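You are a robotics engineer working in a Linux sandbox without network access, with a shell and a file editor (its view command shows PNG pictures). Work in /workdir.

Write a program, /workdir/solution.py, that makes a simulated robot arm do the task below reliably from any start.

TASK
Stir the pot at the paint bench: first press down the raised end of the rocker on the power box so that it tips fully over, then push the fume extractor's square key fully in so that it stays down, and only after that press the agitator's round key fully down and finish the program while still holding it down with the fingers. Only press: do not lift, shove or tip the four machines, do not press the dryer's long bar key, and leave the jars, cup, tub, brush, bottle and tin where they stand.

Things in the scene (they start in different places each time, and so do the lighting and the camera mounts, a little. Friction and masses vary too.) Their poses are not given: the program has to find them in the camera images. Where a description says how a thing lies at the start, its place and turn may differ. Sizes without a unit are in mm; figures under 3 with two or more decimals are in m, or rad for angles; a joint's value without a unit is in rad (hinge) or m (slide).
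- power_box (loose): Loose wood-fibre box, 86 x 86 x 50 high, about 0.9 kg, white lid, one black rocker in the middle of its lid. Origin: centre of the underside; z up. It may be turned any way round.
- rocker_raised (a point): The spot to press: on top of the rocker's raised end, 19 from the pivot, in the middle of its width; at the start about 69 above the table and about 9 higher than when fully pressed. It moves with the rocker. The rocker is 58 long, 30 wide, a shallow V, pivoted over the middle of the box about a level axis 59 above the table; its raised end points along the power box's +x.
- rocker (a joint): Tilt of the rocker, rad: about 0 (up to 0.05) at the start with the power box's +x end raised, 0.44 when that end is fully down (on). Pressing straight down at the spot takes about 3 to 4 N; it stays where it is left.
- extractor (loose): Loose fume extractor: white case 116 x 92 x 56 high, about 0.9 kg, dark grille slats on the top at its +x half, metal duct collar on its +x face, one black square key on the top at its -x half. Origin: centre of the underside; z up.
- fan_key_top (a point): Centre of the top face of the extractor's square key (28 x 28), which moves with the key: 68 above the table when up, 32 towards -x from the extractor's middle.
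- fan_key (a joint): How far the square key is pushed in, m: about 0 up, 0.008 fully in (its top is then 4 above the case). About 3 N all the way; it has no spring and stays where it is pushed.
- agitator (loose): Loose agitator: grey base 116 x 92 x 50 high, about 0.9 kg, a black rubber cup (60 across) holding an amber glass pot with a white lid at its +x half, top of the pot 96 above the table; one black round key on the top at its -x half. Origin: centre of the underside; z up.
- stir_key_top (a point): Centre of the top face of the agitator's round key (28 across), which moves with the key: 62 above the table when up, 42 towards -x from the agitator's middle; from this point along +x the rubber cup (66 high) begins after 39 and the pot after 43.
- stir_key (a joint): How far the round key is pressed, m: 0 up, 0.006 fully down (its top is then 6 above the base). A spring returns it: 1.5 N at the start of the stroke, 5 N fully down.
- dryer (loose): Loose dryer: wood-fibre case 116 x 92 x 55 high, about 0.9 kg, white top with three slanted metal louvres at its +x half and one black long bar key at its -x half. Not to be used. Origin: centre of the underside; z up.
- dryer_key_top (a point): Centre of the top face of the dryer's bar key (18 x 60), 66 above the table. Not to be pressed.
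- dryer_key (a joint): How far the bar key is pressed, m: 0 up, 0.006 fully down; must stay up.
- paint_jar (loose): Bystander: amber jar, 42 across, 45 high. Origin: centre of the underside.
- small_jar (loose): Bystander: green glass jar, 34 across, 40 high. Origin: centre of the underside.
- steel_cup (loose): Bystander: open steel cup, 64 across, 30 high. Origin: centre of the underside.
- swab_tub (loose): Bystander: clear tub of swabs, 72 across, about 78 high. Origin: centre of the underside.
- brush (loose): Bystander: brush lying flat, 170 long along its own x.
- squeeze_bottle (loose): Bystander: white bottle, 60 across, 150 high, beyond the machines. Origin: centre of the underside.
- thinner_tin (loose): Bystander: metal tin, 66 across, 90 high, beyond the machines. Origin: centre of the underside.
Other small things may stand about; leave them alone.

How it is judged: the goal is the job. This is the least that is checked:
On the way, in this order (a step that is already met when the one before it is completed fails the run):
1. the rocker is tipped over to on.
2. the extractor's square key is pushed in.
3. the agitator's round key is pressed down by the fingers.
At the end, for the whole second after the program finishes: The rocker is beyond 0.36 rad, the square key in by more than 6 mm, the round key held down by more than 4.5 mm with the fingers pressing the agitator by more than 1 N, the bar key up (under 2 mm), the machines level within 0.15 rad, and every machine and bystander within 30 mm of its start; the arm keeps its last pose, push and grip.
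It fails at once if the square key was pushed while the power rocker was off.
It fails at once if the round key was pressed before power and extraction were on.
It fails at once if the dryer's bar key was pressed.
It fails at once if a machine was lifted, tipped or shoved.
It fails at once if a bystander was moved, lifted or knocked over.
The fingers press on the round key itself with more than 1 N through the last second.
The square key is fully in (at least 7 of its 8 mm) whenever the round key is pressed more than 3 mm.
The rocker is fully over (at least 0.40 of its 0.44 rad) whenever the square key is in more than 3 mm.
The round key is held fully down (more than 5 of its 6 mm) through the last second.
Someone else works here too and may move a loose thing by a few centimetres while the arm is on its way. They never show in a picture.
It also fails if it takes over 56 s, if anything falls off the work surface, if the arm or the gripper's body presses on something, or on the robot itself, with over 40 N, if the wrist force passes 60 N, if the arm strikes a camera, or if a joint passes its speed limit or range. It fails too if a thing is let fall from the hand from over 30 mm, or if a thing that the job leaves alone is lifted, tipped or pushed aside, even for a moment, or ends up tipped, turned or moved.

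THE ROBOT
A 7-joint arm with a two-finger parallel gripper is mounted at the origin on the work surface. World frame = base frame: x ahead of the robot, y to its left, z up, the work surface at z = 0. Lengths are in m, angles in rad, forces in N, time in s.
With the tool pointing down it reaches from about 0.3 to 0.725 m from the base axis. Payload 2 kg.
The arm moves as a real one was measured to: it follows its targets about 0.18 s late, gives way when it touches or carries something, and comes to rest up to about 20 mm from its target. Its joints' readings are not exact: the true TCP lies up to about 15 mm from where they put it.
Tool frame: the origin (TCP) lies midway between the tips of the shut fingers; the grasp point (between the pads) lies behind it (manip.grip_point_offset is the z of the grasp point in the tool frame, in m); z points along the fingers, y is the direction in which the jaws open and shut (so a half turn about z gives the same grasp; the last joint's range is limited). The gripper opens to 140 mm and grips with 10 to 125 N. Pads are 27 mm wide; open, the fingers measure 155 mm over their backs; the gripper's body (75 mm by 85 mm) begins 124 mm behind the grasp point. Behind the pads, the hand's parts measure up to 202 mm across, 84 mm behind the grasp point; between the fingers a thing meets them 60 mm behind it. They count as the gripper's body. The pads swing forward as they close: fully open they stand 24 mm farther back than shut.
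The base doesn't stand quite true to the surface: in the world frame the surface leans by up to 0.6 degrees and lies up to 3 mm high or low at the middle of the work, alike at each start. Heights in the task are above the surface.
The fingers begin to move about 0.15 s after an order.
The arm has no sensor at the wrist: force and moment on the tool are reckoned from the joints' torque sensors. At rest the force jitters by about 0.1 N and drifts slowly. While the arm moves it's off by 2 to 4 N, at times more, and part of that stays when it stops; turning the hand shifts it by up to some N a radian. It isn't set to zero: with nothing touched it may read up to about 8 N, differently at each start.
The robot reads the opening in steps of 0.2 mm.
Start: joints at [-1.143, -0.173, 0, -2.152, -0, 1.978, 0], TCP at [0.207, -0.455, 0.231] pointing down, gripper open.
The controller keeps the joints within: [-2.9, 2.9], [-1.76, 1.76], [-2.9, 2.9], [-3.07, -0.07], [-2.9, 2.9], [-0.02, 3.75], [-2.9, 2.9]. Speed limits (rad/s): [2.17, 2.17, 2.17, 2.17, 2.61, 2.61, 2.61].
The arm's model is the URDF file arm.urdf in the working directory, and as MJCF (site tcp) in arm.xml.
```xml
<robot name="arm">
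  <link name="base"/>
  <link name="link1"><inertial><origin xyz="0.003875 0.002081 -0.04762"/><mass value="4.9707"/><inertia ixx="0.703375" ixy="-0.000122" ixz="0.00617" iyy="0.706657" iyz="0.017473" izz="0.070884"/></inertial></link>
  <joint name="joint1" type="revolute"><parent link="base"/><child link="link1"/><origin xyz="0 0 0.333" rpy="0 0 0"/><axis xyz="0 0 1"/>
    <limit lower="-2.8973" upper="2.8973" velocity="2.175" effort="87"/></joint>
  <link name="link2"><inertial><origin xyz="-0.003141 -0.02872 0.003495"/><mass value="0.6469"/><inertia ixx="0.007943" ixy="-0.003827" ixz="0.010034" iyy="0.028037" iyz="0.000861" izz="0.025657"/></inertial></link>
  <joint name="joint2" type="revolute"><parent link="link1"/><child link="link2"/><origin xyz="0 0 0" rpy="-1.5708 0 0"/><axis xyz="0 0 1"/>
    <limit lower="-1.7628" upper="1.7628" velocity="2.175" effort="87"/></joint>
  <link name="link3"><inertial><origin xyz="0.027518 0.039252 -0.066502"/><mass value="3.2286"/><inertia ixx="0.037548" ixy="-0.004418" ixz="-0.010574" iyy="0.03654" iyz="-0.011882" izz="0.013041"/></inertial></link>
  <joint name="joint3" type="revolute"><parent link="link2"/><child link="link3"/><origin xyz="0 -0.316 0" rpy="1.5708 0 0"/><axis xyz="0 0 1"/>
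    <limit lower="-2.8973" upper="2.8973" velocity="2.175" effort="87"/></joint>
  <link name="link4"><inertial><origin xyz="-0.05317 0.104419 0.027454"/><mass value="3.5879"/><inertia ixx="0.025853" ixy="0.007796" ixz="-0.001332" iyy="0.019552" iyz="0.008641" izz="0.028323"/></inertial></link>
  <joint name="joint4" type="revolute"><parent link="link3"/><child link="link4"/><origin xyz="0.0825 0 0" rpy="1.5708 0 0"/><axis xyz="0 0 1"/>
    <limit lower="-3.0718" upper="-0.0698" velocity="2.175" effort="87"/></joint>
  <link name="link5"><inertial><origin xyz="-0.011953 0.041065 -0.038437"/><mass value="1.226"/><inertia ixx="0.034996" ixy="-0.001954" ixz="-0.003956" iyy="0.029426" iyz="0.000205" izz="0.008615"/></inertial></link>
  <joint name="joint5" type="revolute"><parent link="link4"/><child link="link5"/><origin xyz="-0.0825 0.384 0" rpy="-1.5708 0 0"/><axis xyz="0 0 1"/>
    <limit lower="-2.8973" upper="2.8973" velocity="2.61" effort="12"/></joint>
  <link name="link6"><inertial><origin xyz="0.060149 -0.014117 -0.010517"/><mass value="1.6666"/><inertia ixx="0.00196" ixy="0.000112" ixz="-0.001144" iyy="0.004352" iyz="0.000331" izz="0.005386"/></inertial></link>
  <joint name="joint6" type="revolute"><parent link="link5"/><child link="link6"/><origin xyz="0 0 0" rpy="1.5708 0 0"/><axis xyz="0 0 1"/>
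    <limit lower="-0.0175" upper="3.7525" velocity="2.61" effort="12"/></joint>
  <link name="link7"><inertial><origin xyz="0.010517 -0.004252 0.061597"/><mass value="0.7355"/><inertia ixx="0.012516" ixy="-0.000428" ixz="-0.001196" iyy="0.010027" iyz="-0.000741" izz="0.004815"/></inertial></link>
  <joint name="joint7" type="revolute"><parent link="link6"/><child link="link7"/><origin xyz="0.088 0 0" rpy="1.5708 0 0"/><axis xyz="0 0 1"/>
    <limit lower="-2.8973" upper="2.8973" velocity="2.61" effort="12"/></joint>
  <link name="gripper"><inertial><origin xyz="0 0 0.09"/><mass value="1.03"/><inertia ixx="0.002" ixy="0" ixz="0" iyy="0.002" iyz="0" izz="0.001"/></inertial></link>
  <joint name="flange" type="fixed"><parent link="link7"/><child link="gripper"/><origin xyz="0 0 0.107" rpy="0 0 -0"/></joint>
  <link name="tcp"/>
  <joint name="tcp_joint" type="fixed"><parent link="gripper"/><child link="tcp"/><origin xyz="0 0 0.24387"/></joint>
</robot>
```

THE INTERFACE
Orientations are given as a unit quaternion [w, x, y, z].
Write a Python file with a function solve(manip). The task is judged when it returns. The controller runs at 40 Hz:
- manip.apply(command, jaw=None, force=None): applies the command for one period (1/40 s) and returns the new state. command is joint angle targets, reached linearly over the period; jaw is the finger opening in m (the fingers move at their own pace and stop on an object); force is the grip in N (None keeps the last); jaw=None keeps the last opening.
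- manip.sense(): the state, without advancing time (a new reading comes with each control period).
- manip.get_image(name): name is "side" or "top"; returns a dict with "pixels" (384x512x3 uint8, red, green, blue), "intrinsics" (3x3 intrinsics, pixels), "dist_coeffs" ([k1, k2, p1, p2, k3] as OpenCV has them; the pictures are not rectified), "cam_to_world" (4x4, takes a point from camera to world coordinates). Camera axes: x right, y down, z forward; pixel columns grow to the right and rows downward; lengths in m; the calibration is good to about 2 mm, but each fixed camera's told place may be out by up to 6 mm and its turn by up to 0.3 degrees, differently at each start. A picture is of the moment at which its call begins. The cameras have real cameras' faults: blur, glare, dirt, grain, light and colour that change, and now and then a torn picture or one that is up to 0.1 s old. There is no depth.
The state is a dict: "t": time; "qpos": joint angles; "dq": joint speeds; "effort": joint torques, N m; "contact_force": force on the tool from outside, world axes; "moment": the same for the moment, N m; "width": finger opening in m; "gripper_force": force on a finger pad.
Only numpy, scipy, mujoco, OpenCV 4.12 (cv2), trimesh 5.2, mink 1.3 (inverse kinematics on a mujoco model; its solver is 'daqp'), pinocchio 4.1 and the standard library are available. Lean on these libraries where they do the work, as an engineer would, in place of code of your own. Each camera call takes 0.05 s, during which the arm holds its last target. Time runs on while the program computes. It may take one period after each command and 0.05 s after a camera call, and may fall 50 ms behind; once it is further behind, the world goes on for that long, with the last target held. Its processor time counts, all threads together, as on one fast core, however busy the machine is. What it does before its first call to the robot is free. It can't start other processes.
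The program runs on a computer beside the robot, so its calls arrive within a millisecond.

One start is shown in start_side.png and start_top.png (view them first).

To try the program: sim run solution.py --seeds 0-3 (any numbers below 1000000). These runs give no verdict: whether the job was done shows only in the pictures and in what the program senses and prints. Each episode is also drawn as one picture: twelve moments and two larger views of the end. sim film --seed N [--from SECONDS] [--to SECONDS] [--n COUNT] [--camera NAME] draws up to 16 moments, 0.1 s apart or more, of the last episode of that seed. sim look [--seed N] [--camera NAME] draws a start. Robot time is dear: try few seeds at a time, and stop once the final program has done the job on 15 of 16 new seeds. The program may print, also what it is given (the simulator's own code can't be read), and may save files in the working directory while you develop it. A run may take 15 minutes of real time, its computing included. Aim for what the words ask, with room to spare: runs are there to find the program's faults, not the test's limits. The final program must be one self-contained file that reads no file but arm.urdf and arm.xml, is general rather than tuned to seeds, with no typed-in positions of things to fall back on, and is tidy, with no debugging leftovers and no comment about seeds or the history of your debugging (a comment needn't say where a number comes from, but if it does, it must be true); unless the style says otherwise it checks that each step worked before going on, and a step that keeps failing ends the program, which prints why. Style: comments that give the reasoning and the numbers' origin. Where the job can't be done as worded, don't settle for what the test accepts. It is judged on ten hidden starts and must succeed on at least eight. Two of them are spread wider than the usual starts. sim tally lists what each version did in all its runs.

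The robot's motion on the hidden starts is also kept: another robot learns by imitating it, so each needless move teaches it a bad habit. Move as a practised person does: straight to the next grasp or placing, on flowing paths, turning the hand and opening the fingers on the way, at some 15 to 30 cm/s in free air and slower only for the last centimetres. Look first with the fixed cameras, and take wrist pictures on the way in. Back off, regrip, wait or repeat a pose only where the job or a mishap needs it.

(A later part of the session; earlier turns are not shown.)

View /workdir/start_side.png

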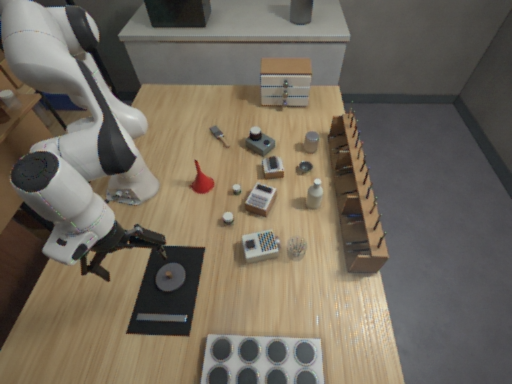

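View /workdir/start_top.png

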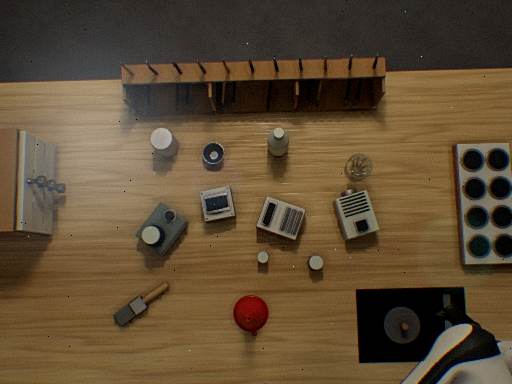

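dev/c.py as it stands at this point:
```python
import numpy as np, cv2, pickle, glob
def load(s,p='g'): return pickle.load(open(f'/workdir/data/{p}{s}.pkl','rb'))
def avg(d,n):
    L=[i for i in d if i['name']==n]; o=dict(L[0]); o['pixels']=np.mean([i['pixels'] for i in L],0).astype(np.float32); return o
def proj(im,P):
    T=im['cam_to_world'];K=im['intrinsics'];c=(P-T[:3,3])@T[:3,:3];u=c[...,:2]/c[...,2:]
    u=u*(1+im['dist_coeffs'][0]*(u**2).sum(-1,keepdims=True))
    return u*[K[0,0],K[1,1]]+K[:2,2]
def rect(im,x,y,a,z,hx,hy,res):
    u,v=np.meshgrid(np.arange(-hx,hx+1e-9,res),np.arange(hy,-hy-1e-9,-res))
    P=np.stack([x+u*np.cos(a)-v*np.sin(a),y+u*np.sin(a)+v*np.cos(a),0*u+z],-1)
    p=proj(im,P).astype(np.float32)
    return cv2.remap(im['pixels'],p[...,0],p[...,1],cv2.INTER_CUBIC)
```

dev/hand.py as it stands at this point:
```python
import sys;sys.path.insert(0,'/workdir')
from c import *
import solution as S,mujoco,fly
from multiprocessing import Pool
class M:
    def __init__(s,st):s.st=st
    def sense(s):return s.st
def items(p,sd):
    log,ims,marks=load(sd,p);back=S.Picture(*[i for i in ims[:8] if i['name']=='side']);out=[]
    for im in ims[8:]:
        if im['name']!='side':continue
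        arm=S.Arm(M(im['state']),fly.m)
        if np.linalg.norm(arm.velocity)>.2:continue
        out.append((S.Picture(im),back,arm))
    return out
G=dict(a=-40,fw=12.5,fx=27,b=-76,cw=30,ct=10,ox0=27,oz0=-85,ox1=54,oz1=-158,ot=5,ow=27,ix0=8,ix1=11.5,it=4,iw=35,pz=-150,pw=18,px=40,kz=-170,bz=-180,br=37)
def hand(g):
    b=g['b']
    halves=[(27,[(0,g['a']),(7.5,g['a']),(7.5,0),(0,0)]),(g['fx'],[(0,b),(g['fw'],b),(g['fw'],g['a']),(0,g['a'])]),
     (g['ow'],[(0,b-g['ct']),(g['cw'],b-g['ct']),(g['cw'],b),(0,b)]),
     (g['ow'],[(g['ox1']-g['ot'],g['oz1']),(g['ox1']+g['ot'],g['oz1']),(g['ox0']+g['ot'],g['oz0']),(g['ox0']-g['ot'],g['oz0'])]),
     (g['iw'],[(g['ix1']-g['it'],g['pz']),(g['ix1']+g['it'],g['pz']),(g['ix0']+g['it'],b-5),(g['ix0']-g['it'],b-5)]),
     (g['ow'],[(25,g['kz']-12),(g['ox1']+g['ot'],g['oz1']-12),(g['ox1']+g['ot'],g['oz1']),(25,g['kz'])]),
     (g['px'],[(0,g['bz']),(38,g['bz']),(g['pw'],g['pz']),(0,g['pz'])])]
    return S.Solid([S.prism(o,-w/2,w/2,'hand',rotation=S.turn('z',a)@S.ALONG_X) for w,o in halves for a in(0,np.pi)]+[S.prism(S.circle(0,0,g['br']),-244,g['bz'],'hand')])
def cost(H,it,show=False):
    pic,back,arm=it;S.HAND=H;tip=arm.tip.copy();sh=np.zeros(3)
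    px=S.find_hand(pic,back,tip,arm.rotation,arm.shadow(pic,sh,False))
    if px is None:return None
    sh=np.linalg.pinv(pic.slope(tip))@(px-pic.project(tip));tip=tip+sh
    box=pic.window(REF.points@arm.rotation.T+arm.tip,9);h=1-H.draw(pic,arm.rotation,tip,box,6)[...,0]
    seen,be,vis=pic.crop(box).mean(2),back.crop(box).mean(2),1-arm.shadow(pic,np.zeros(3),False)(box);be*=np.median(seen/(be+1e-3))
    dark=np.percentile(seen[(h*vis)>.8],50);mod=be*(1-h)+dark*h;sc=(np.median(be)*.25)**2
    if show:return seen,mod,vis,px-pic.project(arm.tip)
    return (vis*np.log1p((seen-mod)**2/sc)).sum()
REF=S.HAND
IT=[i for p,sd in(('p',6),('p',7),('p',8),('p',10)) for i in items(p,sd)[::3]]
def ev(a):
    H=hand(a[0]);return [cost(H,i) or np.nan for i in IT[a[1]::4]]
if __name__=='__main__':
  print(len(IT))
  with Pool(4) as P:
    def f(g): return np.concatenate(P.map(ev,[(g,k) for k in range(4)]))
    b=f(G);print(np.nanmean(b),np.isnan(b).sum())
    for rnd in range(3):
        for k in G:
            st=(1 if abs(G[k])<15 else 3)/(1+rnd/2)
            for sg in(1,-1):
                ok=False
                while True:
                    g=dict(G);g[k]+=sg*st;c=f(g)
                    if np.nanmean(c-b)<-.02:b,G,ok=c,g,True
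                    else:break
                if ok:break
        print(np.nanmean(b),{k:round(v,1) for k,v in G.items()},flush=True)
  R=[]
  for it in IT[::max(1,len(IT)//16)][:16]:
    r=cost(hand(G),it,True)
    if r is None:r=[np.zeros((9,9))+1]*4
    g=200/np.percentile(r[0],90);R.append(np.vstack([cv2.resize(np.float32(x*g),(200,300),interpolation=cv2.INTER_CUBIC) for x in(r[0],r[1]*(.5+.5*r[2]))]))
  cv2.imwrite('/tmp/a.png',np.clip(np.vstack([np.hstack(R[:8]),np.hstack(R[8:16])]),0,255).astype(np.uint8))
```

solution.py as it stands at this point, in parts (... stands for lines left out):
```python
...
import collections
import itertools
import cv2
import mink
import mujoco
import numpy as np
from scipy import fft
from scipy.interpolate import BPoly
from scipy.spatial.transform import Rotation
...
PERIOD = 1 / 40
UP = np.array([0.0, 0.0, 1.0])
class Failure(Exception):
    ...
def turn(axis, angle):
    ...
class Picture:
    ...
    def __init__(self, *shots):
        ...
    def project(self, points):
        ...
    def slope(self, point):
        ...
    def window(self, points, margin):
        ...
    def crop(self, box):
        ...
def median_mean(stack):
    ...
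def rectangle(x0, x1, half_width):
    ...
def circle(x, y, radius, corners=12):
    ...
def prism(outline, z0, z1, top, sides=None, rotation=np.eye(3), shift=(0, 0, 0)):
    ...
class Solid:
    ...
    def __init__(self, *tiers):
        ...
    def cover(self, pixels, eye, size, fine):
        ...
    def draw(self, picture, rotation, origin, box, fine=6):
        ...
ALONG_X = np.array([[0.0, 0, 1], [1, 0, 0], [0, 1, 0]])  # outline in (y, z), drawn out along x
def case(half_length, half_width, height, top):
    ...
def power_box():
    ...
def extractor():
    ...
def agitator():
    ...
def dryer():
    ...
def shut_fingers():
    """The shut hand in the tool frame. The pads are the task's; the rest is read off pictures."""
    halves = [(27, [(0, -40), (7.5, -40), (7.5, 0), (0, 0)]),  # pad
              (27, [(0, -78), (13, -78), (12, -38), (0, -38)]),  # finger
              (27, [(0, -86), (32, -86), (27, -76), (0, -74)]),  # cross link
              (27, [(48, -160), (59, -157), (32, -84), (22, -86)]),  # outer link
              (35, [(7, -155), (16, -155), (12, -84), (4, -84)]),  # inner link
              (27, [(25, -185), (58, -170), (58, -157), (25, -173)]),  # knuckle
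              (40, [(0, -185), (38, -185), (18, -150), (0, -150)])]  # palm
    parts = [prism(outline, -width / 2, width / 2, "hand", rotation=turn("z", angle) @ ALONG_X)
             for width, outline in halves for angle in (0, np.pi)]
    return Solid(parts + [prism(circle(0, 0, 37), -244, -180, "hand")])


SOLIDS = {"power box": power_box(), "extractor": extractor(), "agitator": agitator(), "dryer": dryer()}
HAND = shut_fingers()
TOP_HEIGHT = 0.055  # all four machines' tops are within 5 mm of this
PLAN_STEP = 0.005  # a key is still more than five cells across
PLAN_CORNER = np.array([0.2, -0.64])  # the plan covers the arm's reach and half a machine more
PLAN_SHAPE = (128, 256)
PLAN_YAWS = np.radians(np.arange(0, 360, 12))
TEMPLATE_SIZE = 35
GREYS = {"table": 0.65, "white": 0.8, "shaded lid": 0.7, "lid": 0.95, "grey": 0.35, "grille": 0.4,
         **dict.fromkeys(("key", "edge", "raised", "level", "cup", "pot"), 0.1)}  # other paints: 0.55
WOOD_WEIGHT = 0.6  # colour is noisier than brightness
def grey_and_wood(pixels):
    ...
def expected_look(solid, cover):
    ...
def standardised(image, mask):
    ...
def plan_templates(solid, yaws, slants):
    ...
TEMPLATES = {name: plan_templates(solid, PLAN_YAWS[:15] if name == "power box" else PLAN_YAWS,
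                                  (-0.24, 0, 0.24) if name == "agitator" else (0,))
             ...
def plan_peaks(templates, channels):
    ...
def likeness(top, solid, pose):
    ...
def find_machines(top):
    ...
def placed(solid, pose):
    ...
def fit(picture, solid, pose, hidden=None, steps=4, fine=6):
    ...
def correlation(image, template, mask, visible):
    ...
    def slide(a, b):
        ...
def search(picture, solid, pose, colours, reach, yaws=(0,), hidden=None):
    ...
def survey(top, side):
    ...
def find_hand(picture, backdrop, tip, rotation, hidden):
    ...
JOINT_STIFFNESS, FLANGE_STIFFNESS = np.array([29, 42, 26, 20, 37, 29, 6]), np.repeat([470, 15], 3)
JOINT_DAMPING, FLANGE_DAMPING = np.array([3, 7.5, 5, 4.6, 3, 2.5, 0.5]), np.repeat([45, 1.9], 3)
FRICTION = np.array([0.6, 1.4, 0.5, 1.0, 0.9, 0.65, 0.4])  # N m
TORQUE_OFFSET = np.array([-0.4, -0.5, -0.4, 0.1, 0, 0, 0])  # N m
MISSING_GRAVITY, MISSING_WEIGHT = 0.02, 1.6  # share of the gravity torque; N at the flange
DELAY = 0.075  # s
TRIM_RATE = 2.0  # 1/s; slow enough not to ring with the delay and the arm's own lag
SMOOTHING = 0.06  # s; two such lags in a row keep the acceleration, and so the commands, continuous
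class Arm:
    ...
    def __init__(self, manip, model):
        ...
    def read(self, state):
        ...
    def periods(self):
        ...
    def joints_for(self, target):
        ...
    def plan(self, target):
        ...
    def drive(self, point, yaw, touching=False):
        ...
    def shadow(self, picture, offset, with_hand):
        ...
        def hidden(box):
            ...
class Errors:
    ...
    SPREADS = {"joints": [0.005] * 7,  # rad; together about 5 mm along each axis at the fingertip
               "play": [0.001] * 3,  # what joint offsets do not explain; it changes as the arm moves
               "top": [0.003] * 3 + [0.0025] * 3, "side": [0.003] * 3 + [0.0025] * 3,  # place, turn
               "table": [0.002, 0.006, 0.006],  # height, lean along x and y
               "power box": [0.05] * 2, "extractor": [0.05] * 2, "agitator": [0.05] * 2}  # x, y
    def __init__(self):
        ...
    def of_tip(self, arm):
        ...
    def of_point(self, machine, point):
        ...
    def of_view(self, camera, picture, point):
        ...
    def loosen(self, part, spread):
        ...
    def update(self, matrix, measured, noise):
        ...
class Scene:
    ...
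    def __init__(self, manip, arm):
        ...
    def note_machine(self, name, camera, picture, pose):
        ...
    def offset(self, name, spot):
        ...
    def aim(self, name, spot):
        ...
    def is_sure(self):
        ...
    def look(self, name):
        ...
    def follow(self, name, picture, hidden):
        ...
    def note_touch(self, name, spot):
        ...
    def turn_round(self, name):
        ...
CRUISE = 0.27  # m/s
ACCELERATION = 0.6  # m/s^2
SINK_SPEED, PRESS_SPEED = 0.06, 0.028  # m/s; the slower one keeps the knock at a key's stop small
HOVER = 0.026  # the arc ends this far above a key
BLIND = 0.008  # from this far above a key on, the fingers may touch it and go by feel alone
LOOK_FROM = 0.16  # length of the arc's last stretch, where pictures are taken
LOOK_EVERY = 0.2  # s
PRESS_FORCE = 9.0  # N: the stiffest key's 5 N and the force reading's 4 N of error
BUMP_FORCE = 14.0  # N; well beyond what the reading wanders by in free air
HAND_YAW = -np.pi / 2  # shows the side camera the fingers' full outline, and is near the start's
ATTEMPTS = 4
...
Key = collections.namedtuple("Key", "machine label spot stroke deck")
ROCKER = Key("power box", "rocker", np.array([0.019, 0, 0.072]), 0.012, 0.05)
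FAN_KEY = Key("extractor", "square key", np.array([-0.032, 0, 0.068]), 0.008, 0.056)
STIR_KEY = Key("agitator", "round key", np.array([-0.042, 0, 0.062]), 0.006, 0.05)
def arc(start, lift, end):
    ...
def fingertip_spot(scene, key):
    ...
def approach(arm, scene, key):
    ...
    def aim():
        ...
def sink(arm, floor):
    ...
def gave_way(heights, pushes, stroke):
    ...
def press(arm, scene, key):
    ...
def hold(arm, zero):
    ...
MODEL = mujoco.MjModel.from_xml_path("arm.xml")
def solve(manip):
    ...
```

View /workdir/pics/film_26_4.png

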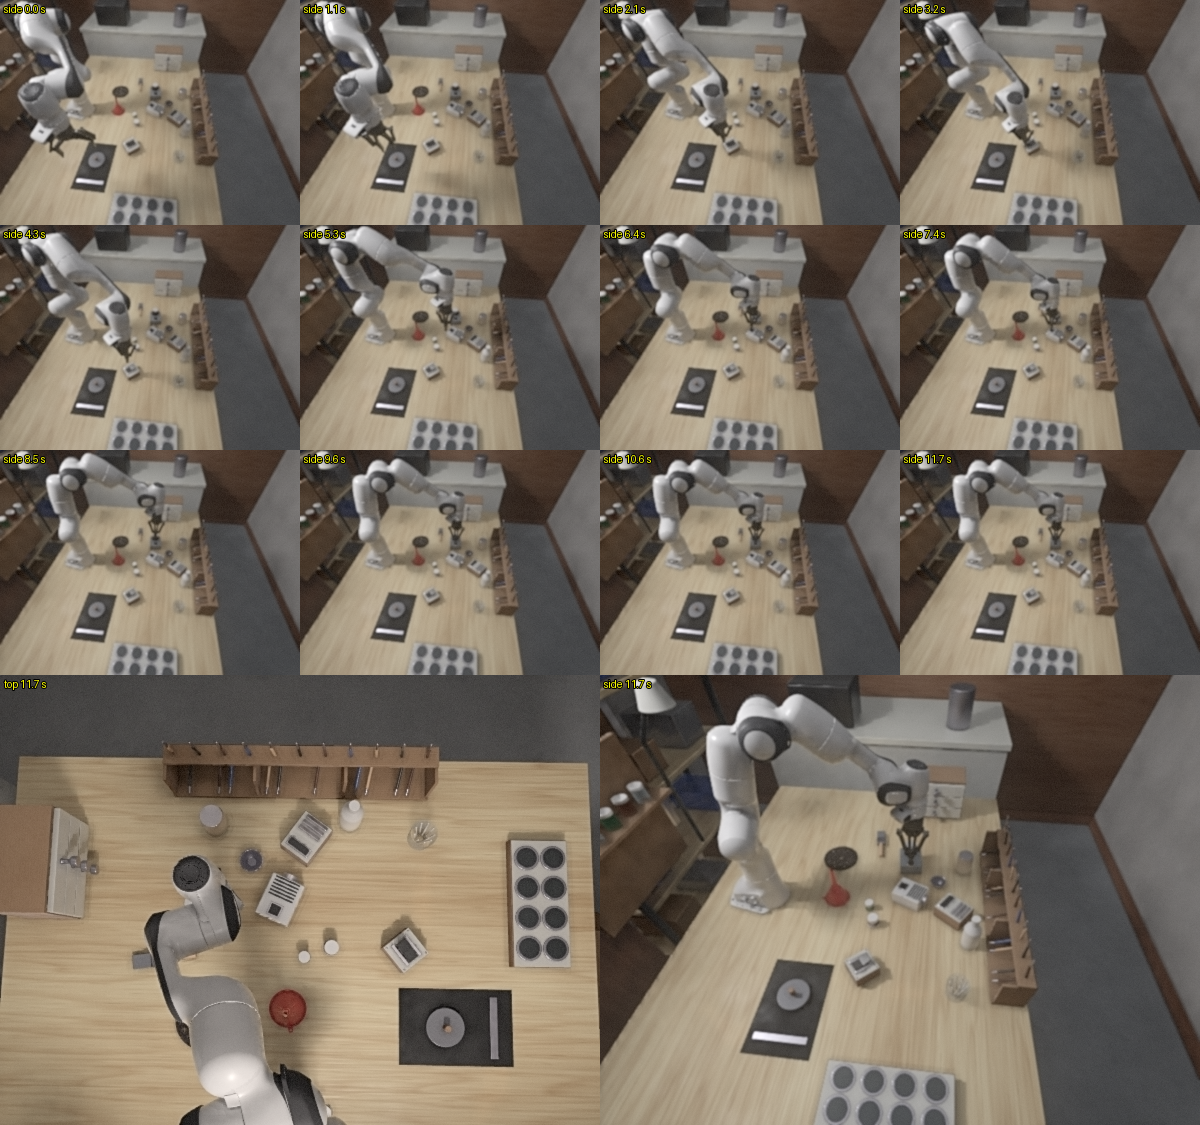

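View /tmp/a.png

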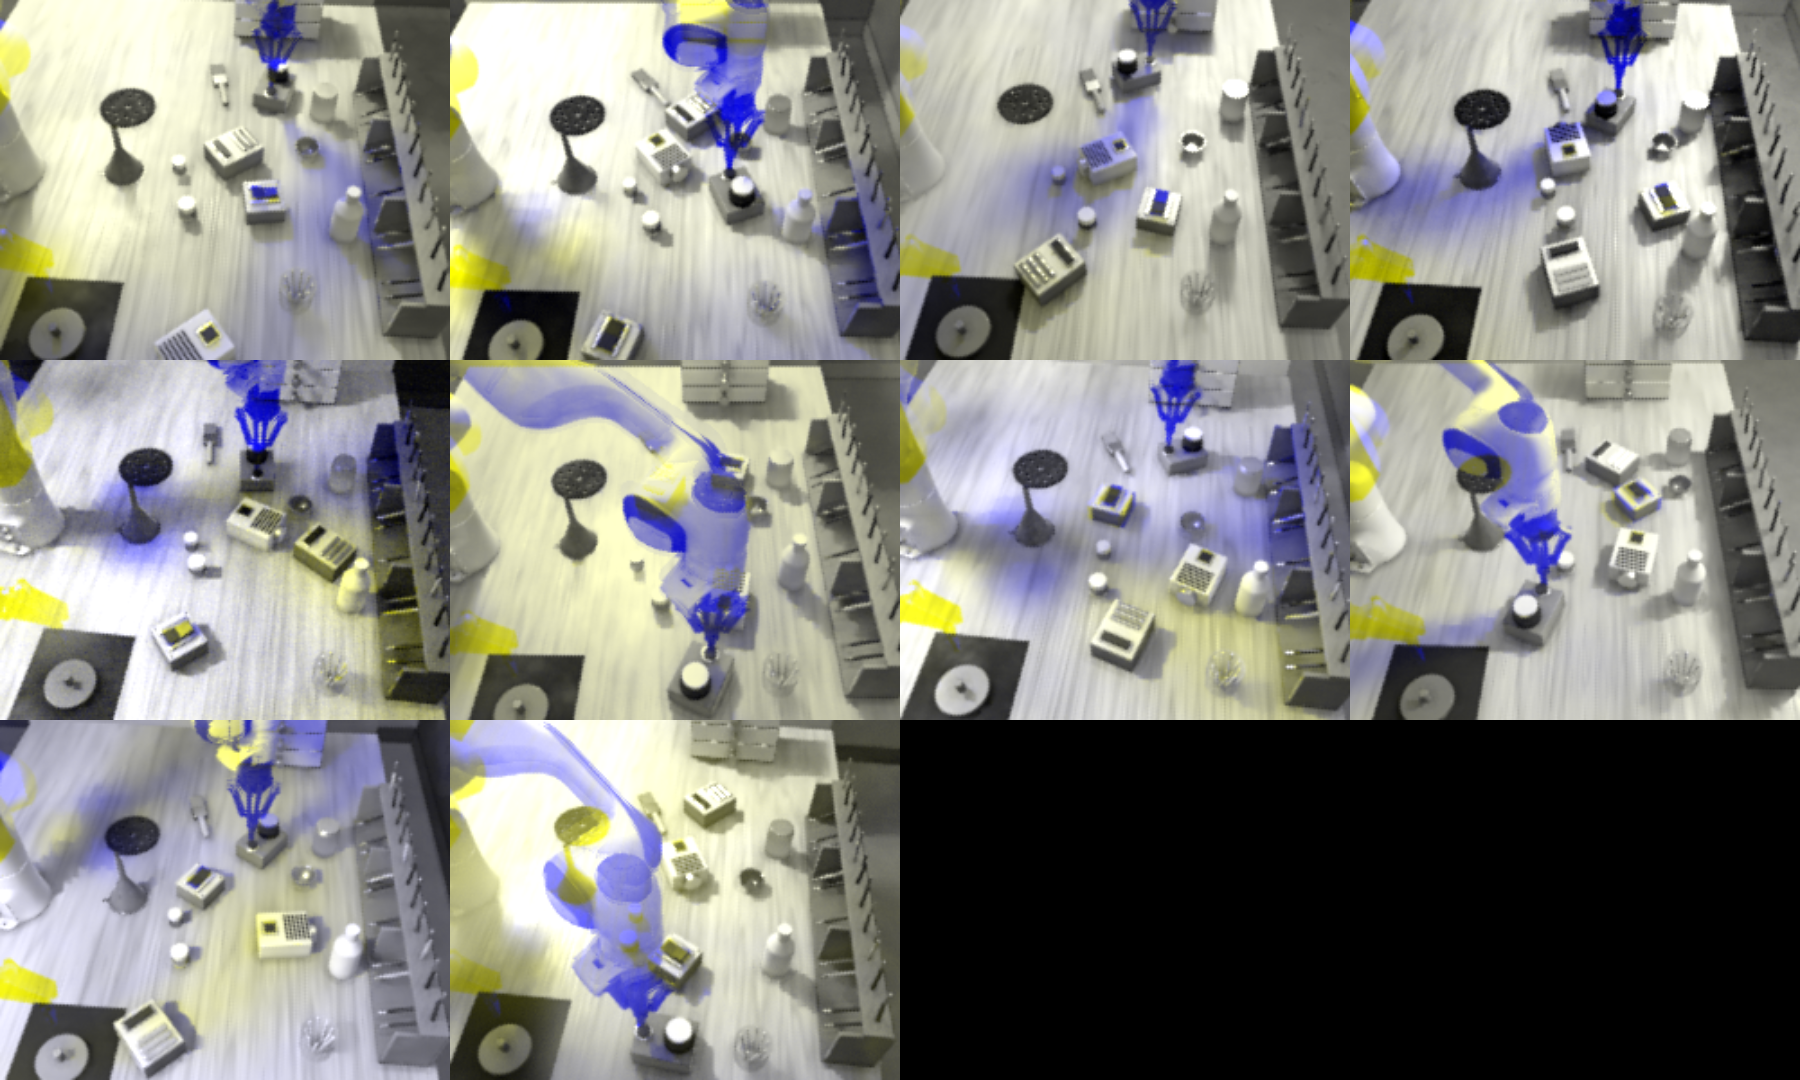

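```bash
cd /workdir; sed -i "s/for p,sd in(('p',6),('p',7),('p',8),('p',10)) for i in items(p,sd)\[::3\]/for sd in range(6) for i in items('r',sd)/; s/^G=dict.*/G=dict(a=-40,fw=12,fx=24,b=-76,cw=30,ct=8,ox0=27,oz0=-85,ox1=53,oz1=-158,ot=4.5,ow=24,ix0=8,ix1=11.5,it=4,iw=32,pz=-150,pw=18,px=36,kz=-170,bz=-180,br=37)/; s/        for k in G:/        for k in [k for k in G if k not in('oz1','kz','bz','br','oz0')]:/" dev/hand.py; OMP_NUM_THREADS=1 python dev/hand.py
```

View /tmp/a.png

```text
73
383.03137 0
369.73627 {'a': -49.0, 'fw': 12, 'fx': 24, 'b': -73.0, 'cw': 30, 'ct': 1.0, 'ox0': 27, 'oz0': -85, 'ox1': 53, 'oz1': -158, 'ot': 4.5, 'ow': 24, 'ix0': 8, 'ix1': 11.5, 'it': 4, 'iw': 32, 'pz': -150, 'pw': 18, 'px': 33.0, 'kz': -170, 'bz': -180, 'br': 37}
368.4834 {'a': -47.0, 'fw': 11.3, 'fx': 22.0, 'b': -73.0, 'cw': 30, 'ct': 1.0, 'ox0': 27, 'oz0': -85, 'ox1': 53, 'oz1': -158, 'ot': 3.8, 'ow': 24, 'ix0': 8, 'ix1': 11.5, 'it': 4, 'iw': 32, 'pz': -148.0, 'pw': 16.0, 'px': 33.0, 'kz': -170, 'bz': -180, 'br': 37}
367.46133 {'a': -45.5, 'fw': 11.3, 'fx': 20.5, 'b': -74.5, 'cw': 31.5, 'ct': 0.5, 'ox0': 27, 'oz0': -85, 'ox1': 53, 'oz1': -158, 'ot': 3.8, 'ow': 24, 'ix0': 8, 'ix1': 11.5, 'it': 4, 'iw': 30.5, 'pz': -148.0, 'pw': 16.0, 'px': 33.0, 'kz': -170, 'bz': -180, 'br': 37}
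```

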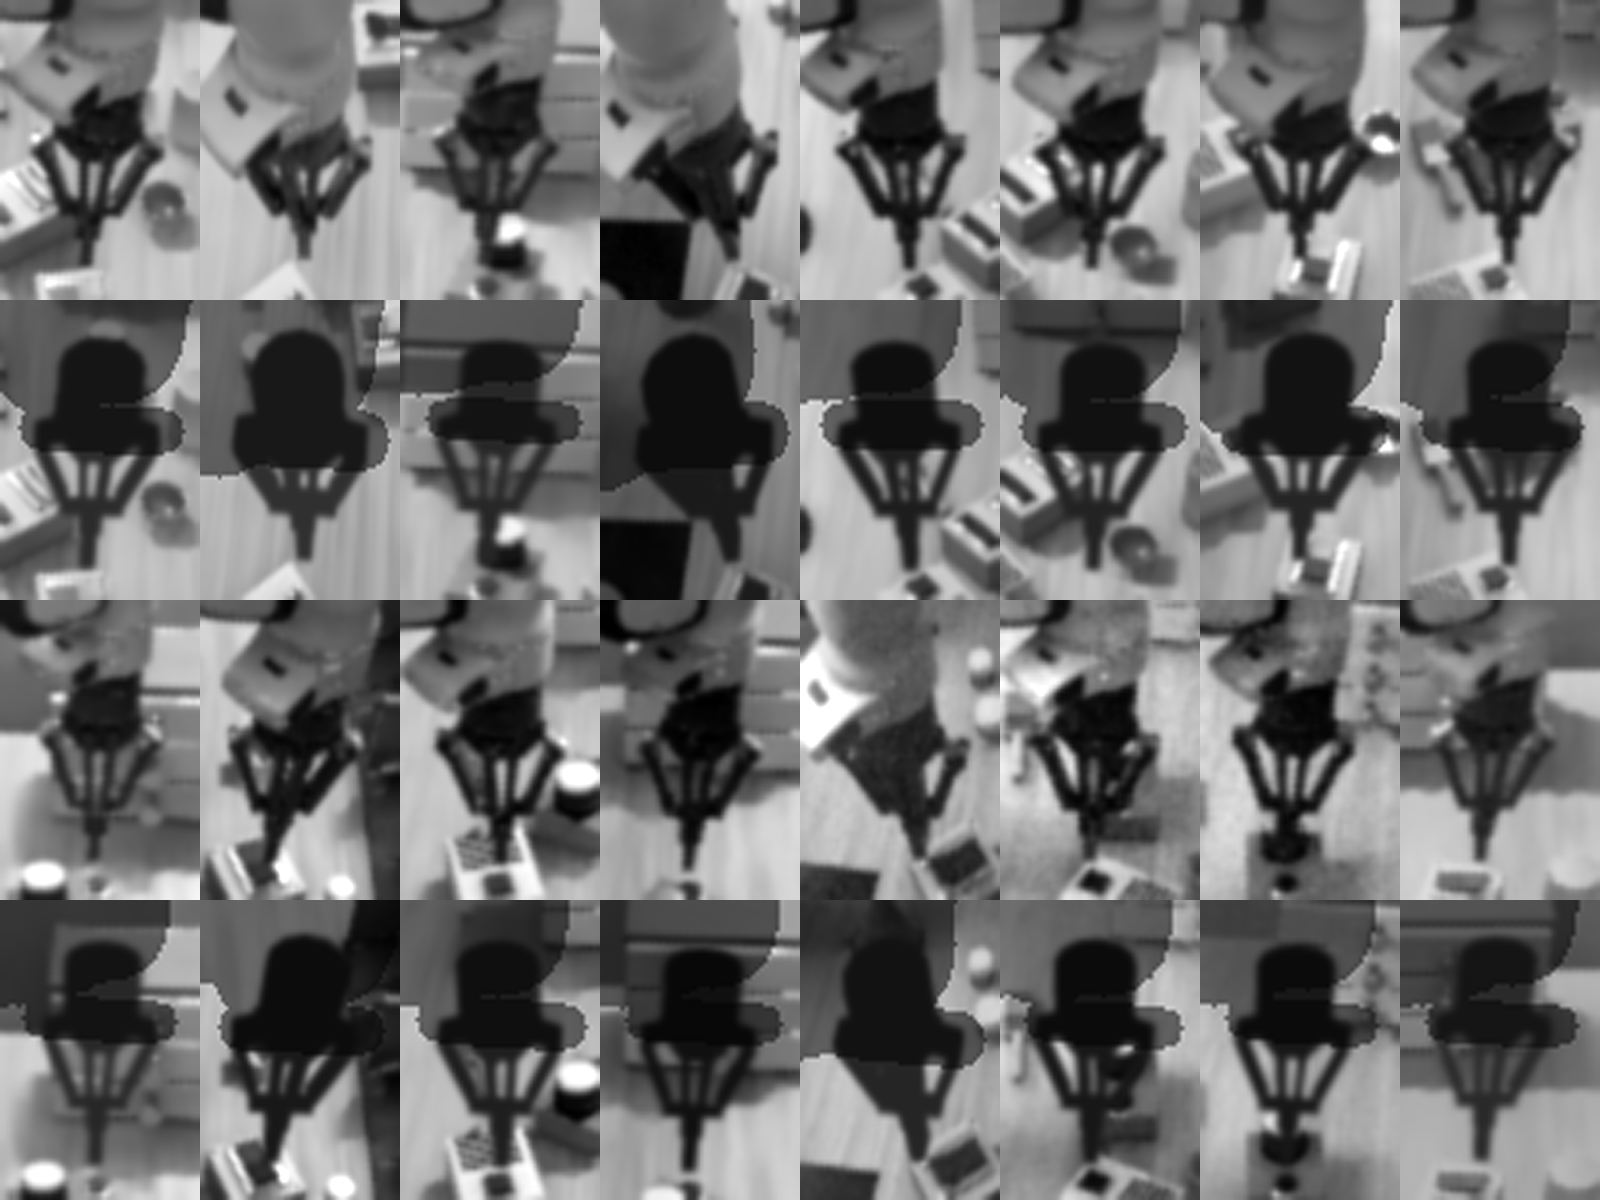

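```bash
cd /workdir; cat > /tmp/ed.py <<'E'
s=open('solution.py').read()
a=s.index("              (27, [(0, -78)");b=s.index("    parts = [prism(outline, -width")
s=s[:a]+'''              (22, [(0, -76), (11.5, -76), (11.5, -45), (0, -45)]),  # finger
              (24, [(0, -77), (31, -77), (31, -73), (0, -73)]),  # cross link
              (24, [(49, -158), (57, -158), (29, -77), (21, -77)]),  # outer link
              (31, [(7.5, -150), (15.5, -150), (12, -77), (4, -77)]),  # inner link
              (24, [(25, -182), (57, -170), (57, -158), (25, -170)]),  # knuckle
              (33, [(0, -180), (38, -180), (16, -148), (0, -148)])]  # palm
'''+s[b:]
s=s.replace("(27, [(0, -40), (7.5, -40),","(27, [(0, -45), (7.5, -45),")
open('solution.py','w').write(s)
E
python /tmp/ed.py
cat > dev/replay.py <<'E'
import sys;sys.path.insert(0,'/workdir')
from c import *
import solution as S,fly
class Rep:
    def __init__(s,ims,st):s.ims=list(ims);s.st=st
    def sense(s):return s.st
    def get_image(s,n):return s.ims.pop(0)
def replay(sd,edit=None,hook=None):
    log,ims,marks=load(sd,'r');m=Rep(ims[:8],ims[0]['state']);arm=S.Arm(m,fly.m);sc=S.Scene(m,arm);out=[];t0=0
    for key,mk in zip((S.ROCKER,S.FAN_KEY,S.STIR_KEY),marks):
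        for im in [i for i in ims[8:] if t0<i['t']<=mk[0]]:
            if edit: im=edit(sc,key,im,m,arm)
            m.ims=[im];m.st=im['state'];sc.look(key.machine)
            if hook:hook(sc,key,im)
        t0=mk[1];arm.read([s for c,s in log if s['t']<=mk[1]][-1]);sp=S.fingertip_spot(sc,key)-key.stroke*S.UP
        a=sc.aim(key.machine,sp);ex=arm.tip[2]-a[2]
        if not edit: sc.note_touch(key.machine,sp)
        out.append((key,ex,a,sp,arm.jacobian.copy(),arm.tip.copy()))
    return sc,out
E
cat > dev/cal.py <<'E'
from replay import *
np.set_printoptions(suppress=True,linewidth=170)
E=S.Errors();sp=np.sqrt(np.diag(E.covariance));n=len(sp);rows=[];up=S.Errors.update
def u(self,H,z,R):
    ok=up(self,H,z,R)
    if ok:rows.append((H,z,R))
    return ok
S.Errors.update=u;A=np.zeros((n,n));b=np.zeros(n);data=[]
for sd in map(int,sys.argv[1:]):
    rows.clear();sc,out=replay(sd);res=[]
    for key,ex,a,spot,J,tip in out:
        sc.arm.jacobian=J;res.append(np.r_[(tip-sc.aim(key.machine,spot))[:2],ex]*1e3)
    print(sd,'hindsight miss x,y / excess z',np.round(res,1).tolist(),(sc.errors.mean[:7]*1e3).round(1),(sc.errors.mean[22:25]*1e3).round(1))
    from scipy.linalg import block_diag
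    H=np.vstack([r[0] for r in rows]);z=np.concatenate([r[1] for r in rows]);R=block_diag(*[r[2] for r in rows]);W=np.linalg.inv(H*sp**2@H.T+R);A+=H.T@W@H;b+=H.T@W@z
for name,idx in(('joints+table',list(range(7))+[22,23,24]),('play+table',[7,8,9,22,23,24]),('play',[7,8,9]),('all',list(range(10))+[22,23,24])):
    p=np.where(np.array(idx)<10,.01,sp[idx]);C=np.linalg.inv(A[np.ix_(idx,idx)]+np.diag(p**-2.));mu=C@b[idx];print(name,(mu*1e3).round(1),(np.sqrt(np.diag(C))*1e3).round(1),'gain',(mu@b[idx]).round(1))
E
OMP_NUM_THREADS=1 python dev/cal.py 0 1 2 3 4 5
```

```text
0 hindsight miss x,y / excess z [[3.0, 8.4, 7.9], [1.0, 0.7, -0.7], [0.1, 0.5, 1.9]] [ 2.6  5.2  2.6 -3.8  1.1 -0.9  0. ] [ 1.2  1.6 -0.1]
1 hindsight miss x,y / excess z [[-0.2, 4.5, 7.9], [0.0, -1.0, 0.3], [-0.5, 0.5, 1.7]] [ 2.9  5.9  2.7 -5.7  1.3 -2.1 -0. ] [-0.   1.8  0.1]
2 hindsight miss x,y / excess z [[-0.0, 2.2, 10.1], [0.9, -2.4, -0.7], [-0.2, -0.3, 1.3]] [ 3.9  5.2  4.1 -2.9  1.7 -0.4  0. ] [ 1.3  2.5 -2.2]
3 hindsight miss x,y / excess z [[2.4, 1.6, 9.6], [0.2, -3.2, -1.7], [-0.2, -0.5, 0.6]] [ 2.9  5.9  2.8 -3.8  1.3 -1.9 -0. ] [ 0.7  4.3 -3.3]
4 hindsight miss x,y / excess z [[-5.1, 0.6, 6.1], [-0.7, -0.8, 0.9], [-0.0, -1.4, -0.1]] [ 1.9  4.3  2.  -5.   0.7 -2.1  0. ] [0.8 1.3 3.1]
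5 hindsight miss x,y / excess z [[2.2, 5.8, 8.2], [0.2, -0.1, 1.6], [0.3, -0.1, 0.5]] [ 4.1  3.9  4.  -2.7  1.9 -0.7 -0. ] [1.5 2.4 3.3]
joints+table [ 4.5  7.7  1.5 -3.8  4.5 -1.6 -0.   0.6  5.7  0. ] [ 7.3  4.   6.7  5.3  7.9  6.2 10.   1.3  4.1  2.5] gain 26.4
play+table [-1.8  6.  -6.3 -1.1  8.1  0.2] [1.6 1.6 2.2 1.5 4.  2.5] gain 25.0
play [-1.5  5.8 -5.1] [1.5 1.5 1.5] gain 20.5
all [ 3.5  7.3  1.1 -4.   3.8  3.5 -0.  -1.2  4.9 -2.1 -0.6  5.7  0.1] [ 7.4  4.5  6.7  5.4  7.9  6.8 10.   1.8  1.8  2.8  1.6  4.2  2.5] gain 34.1
```

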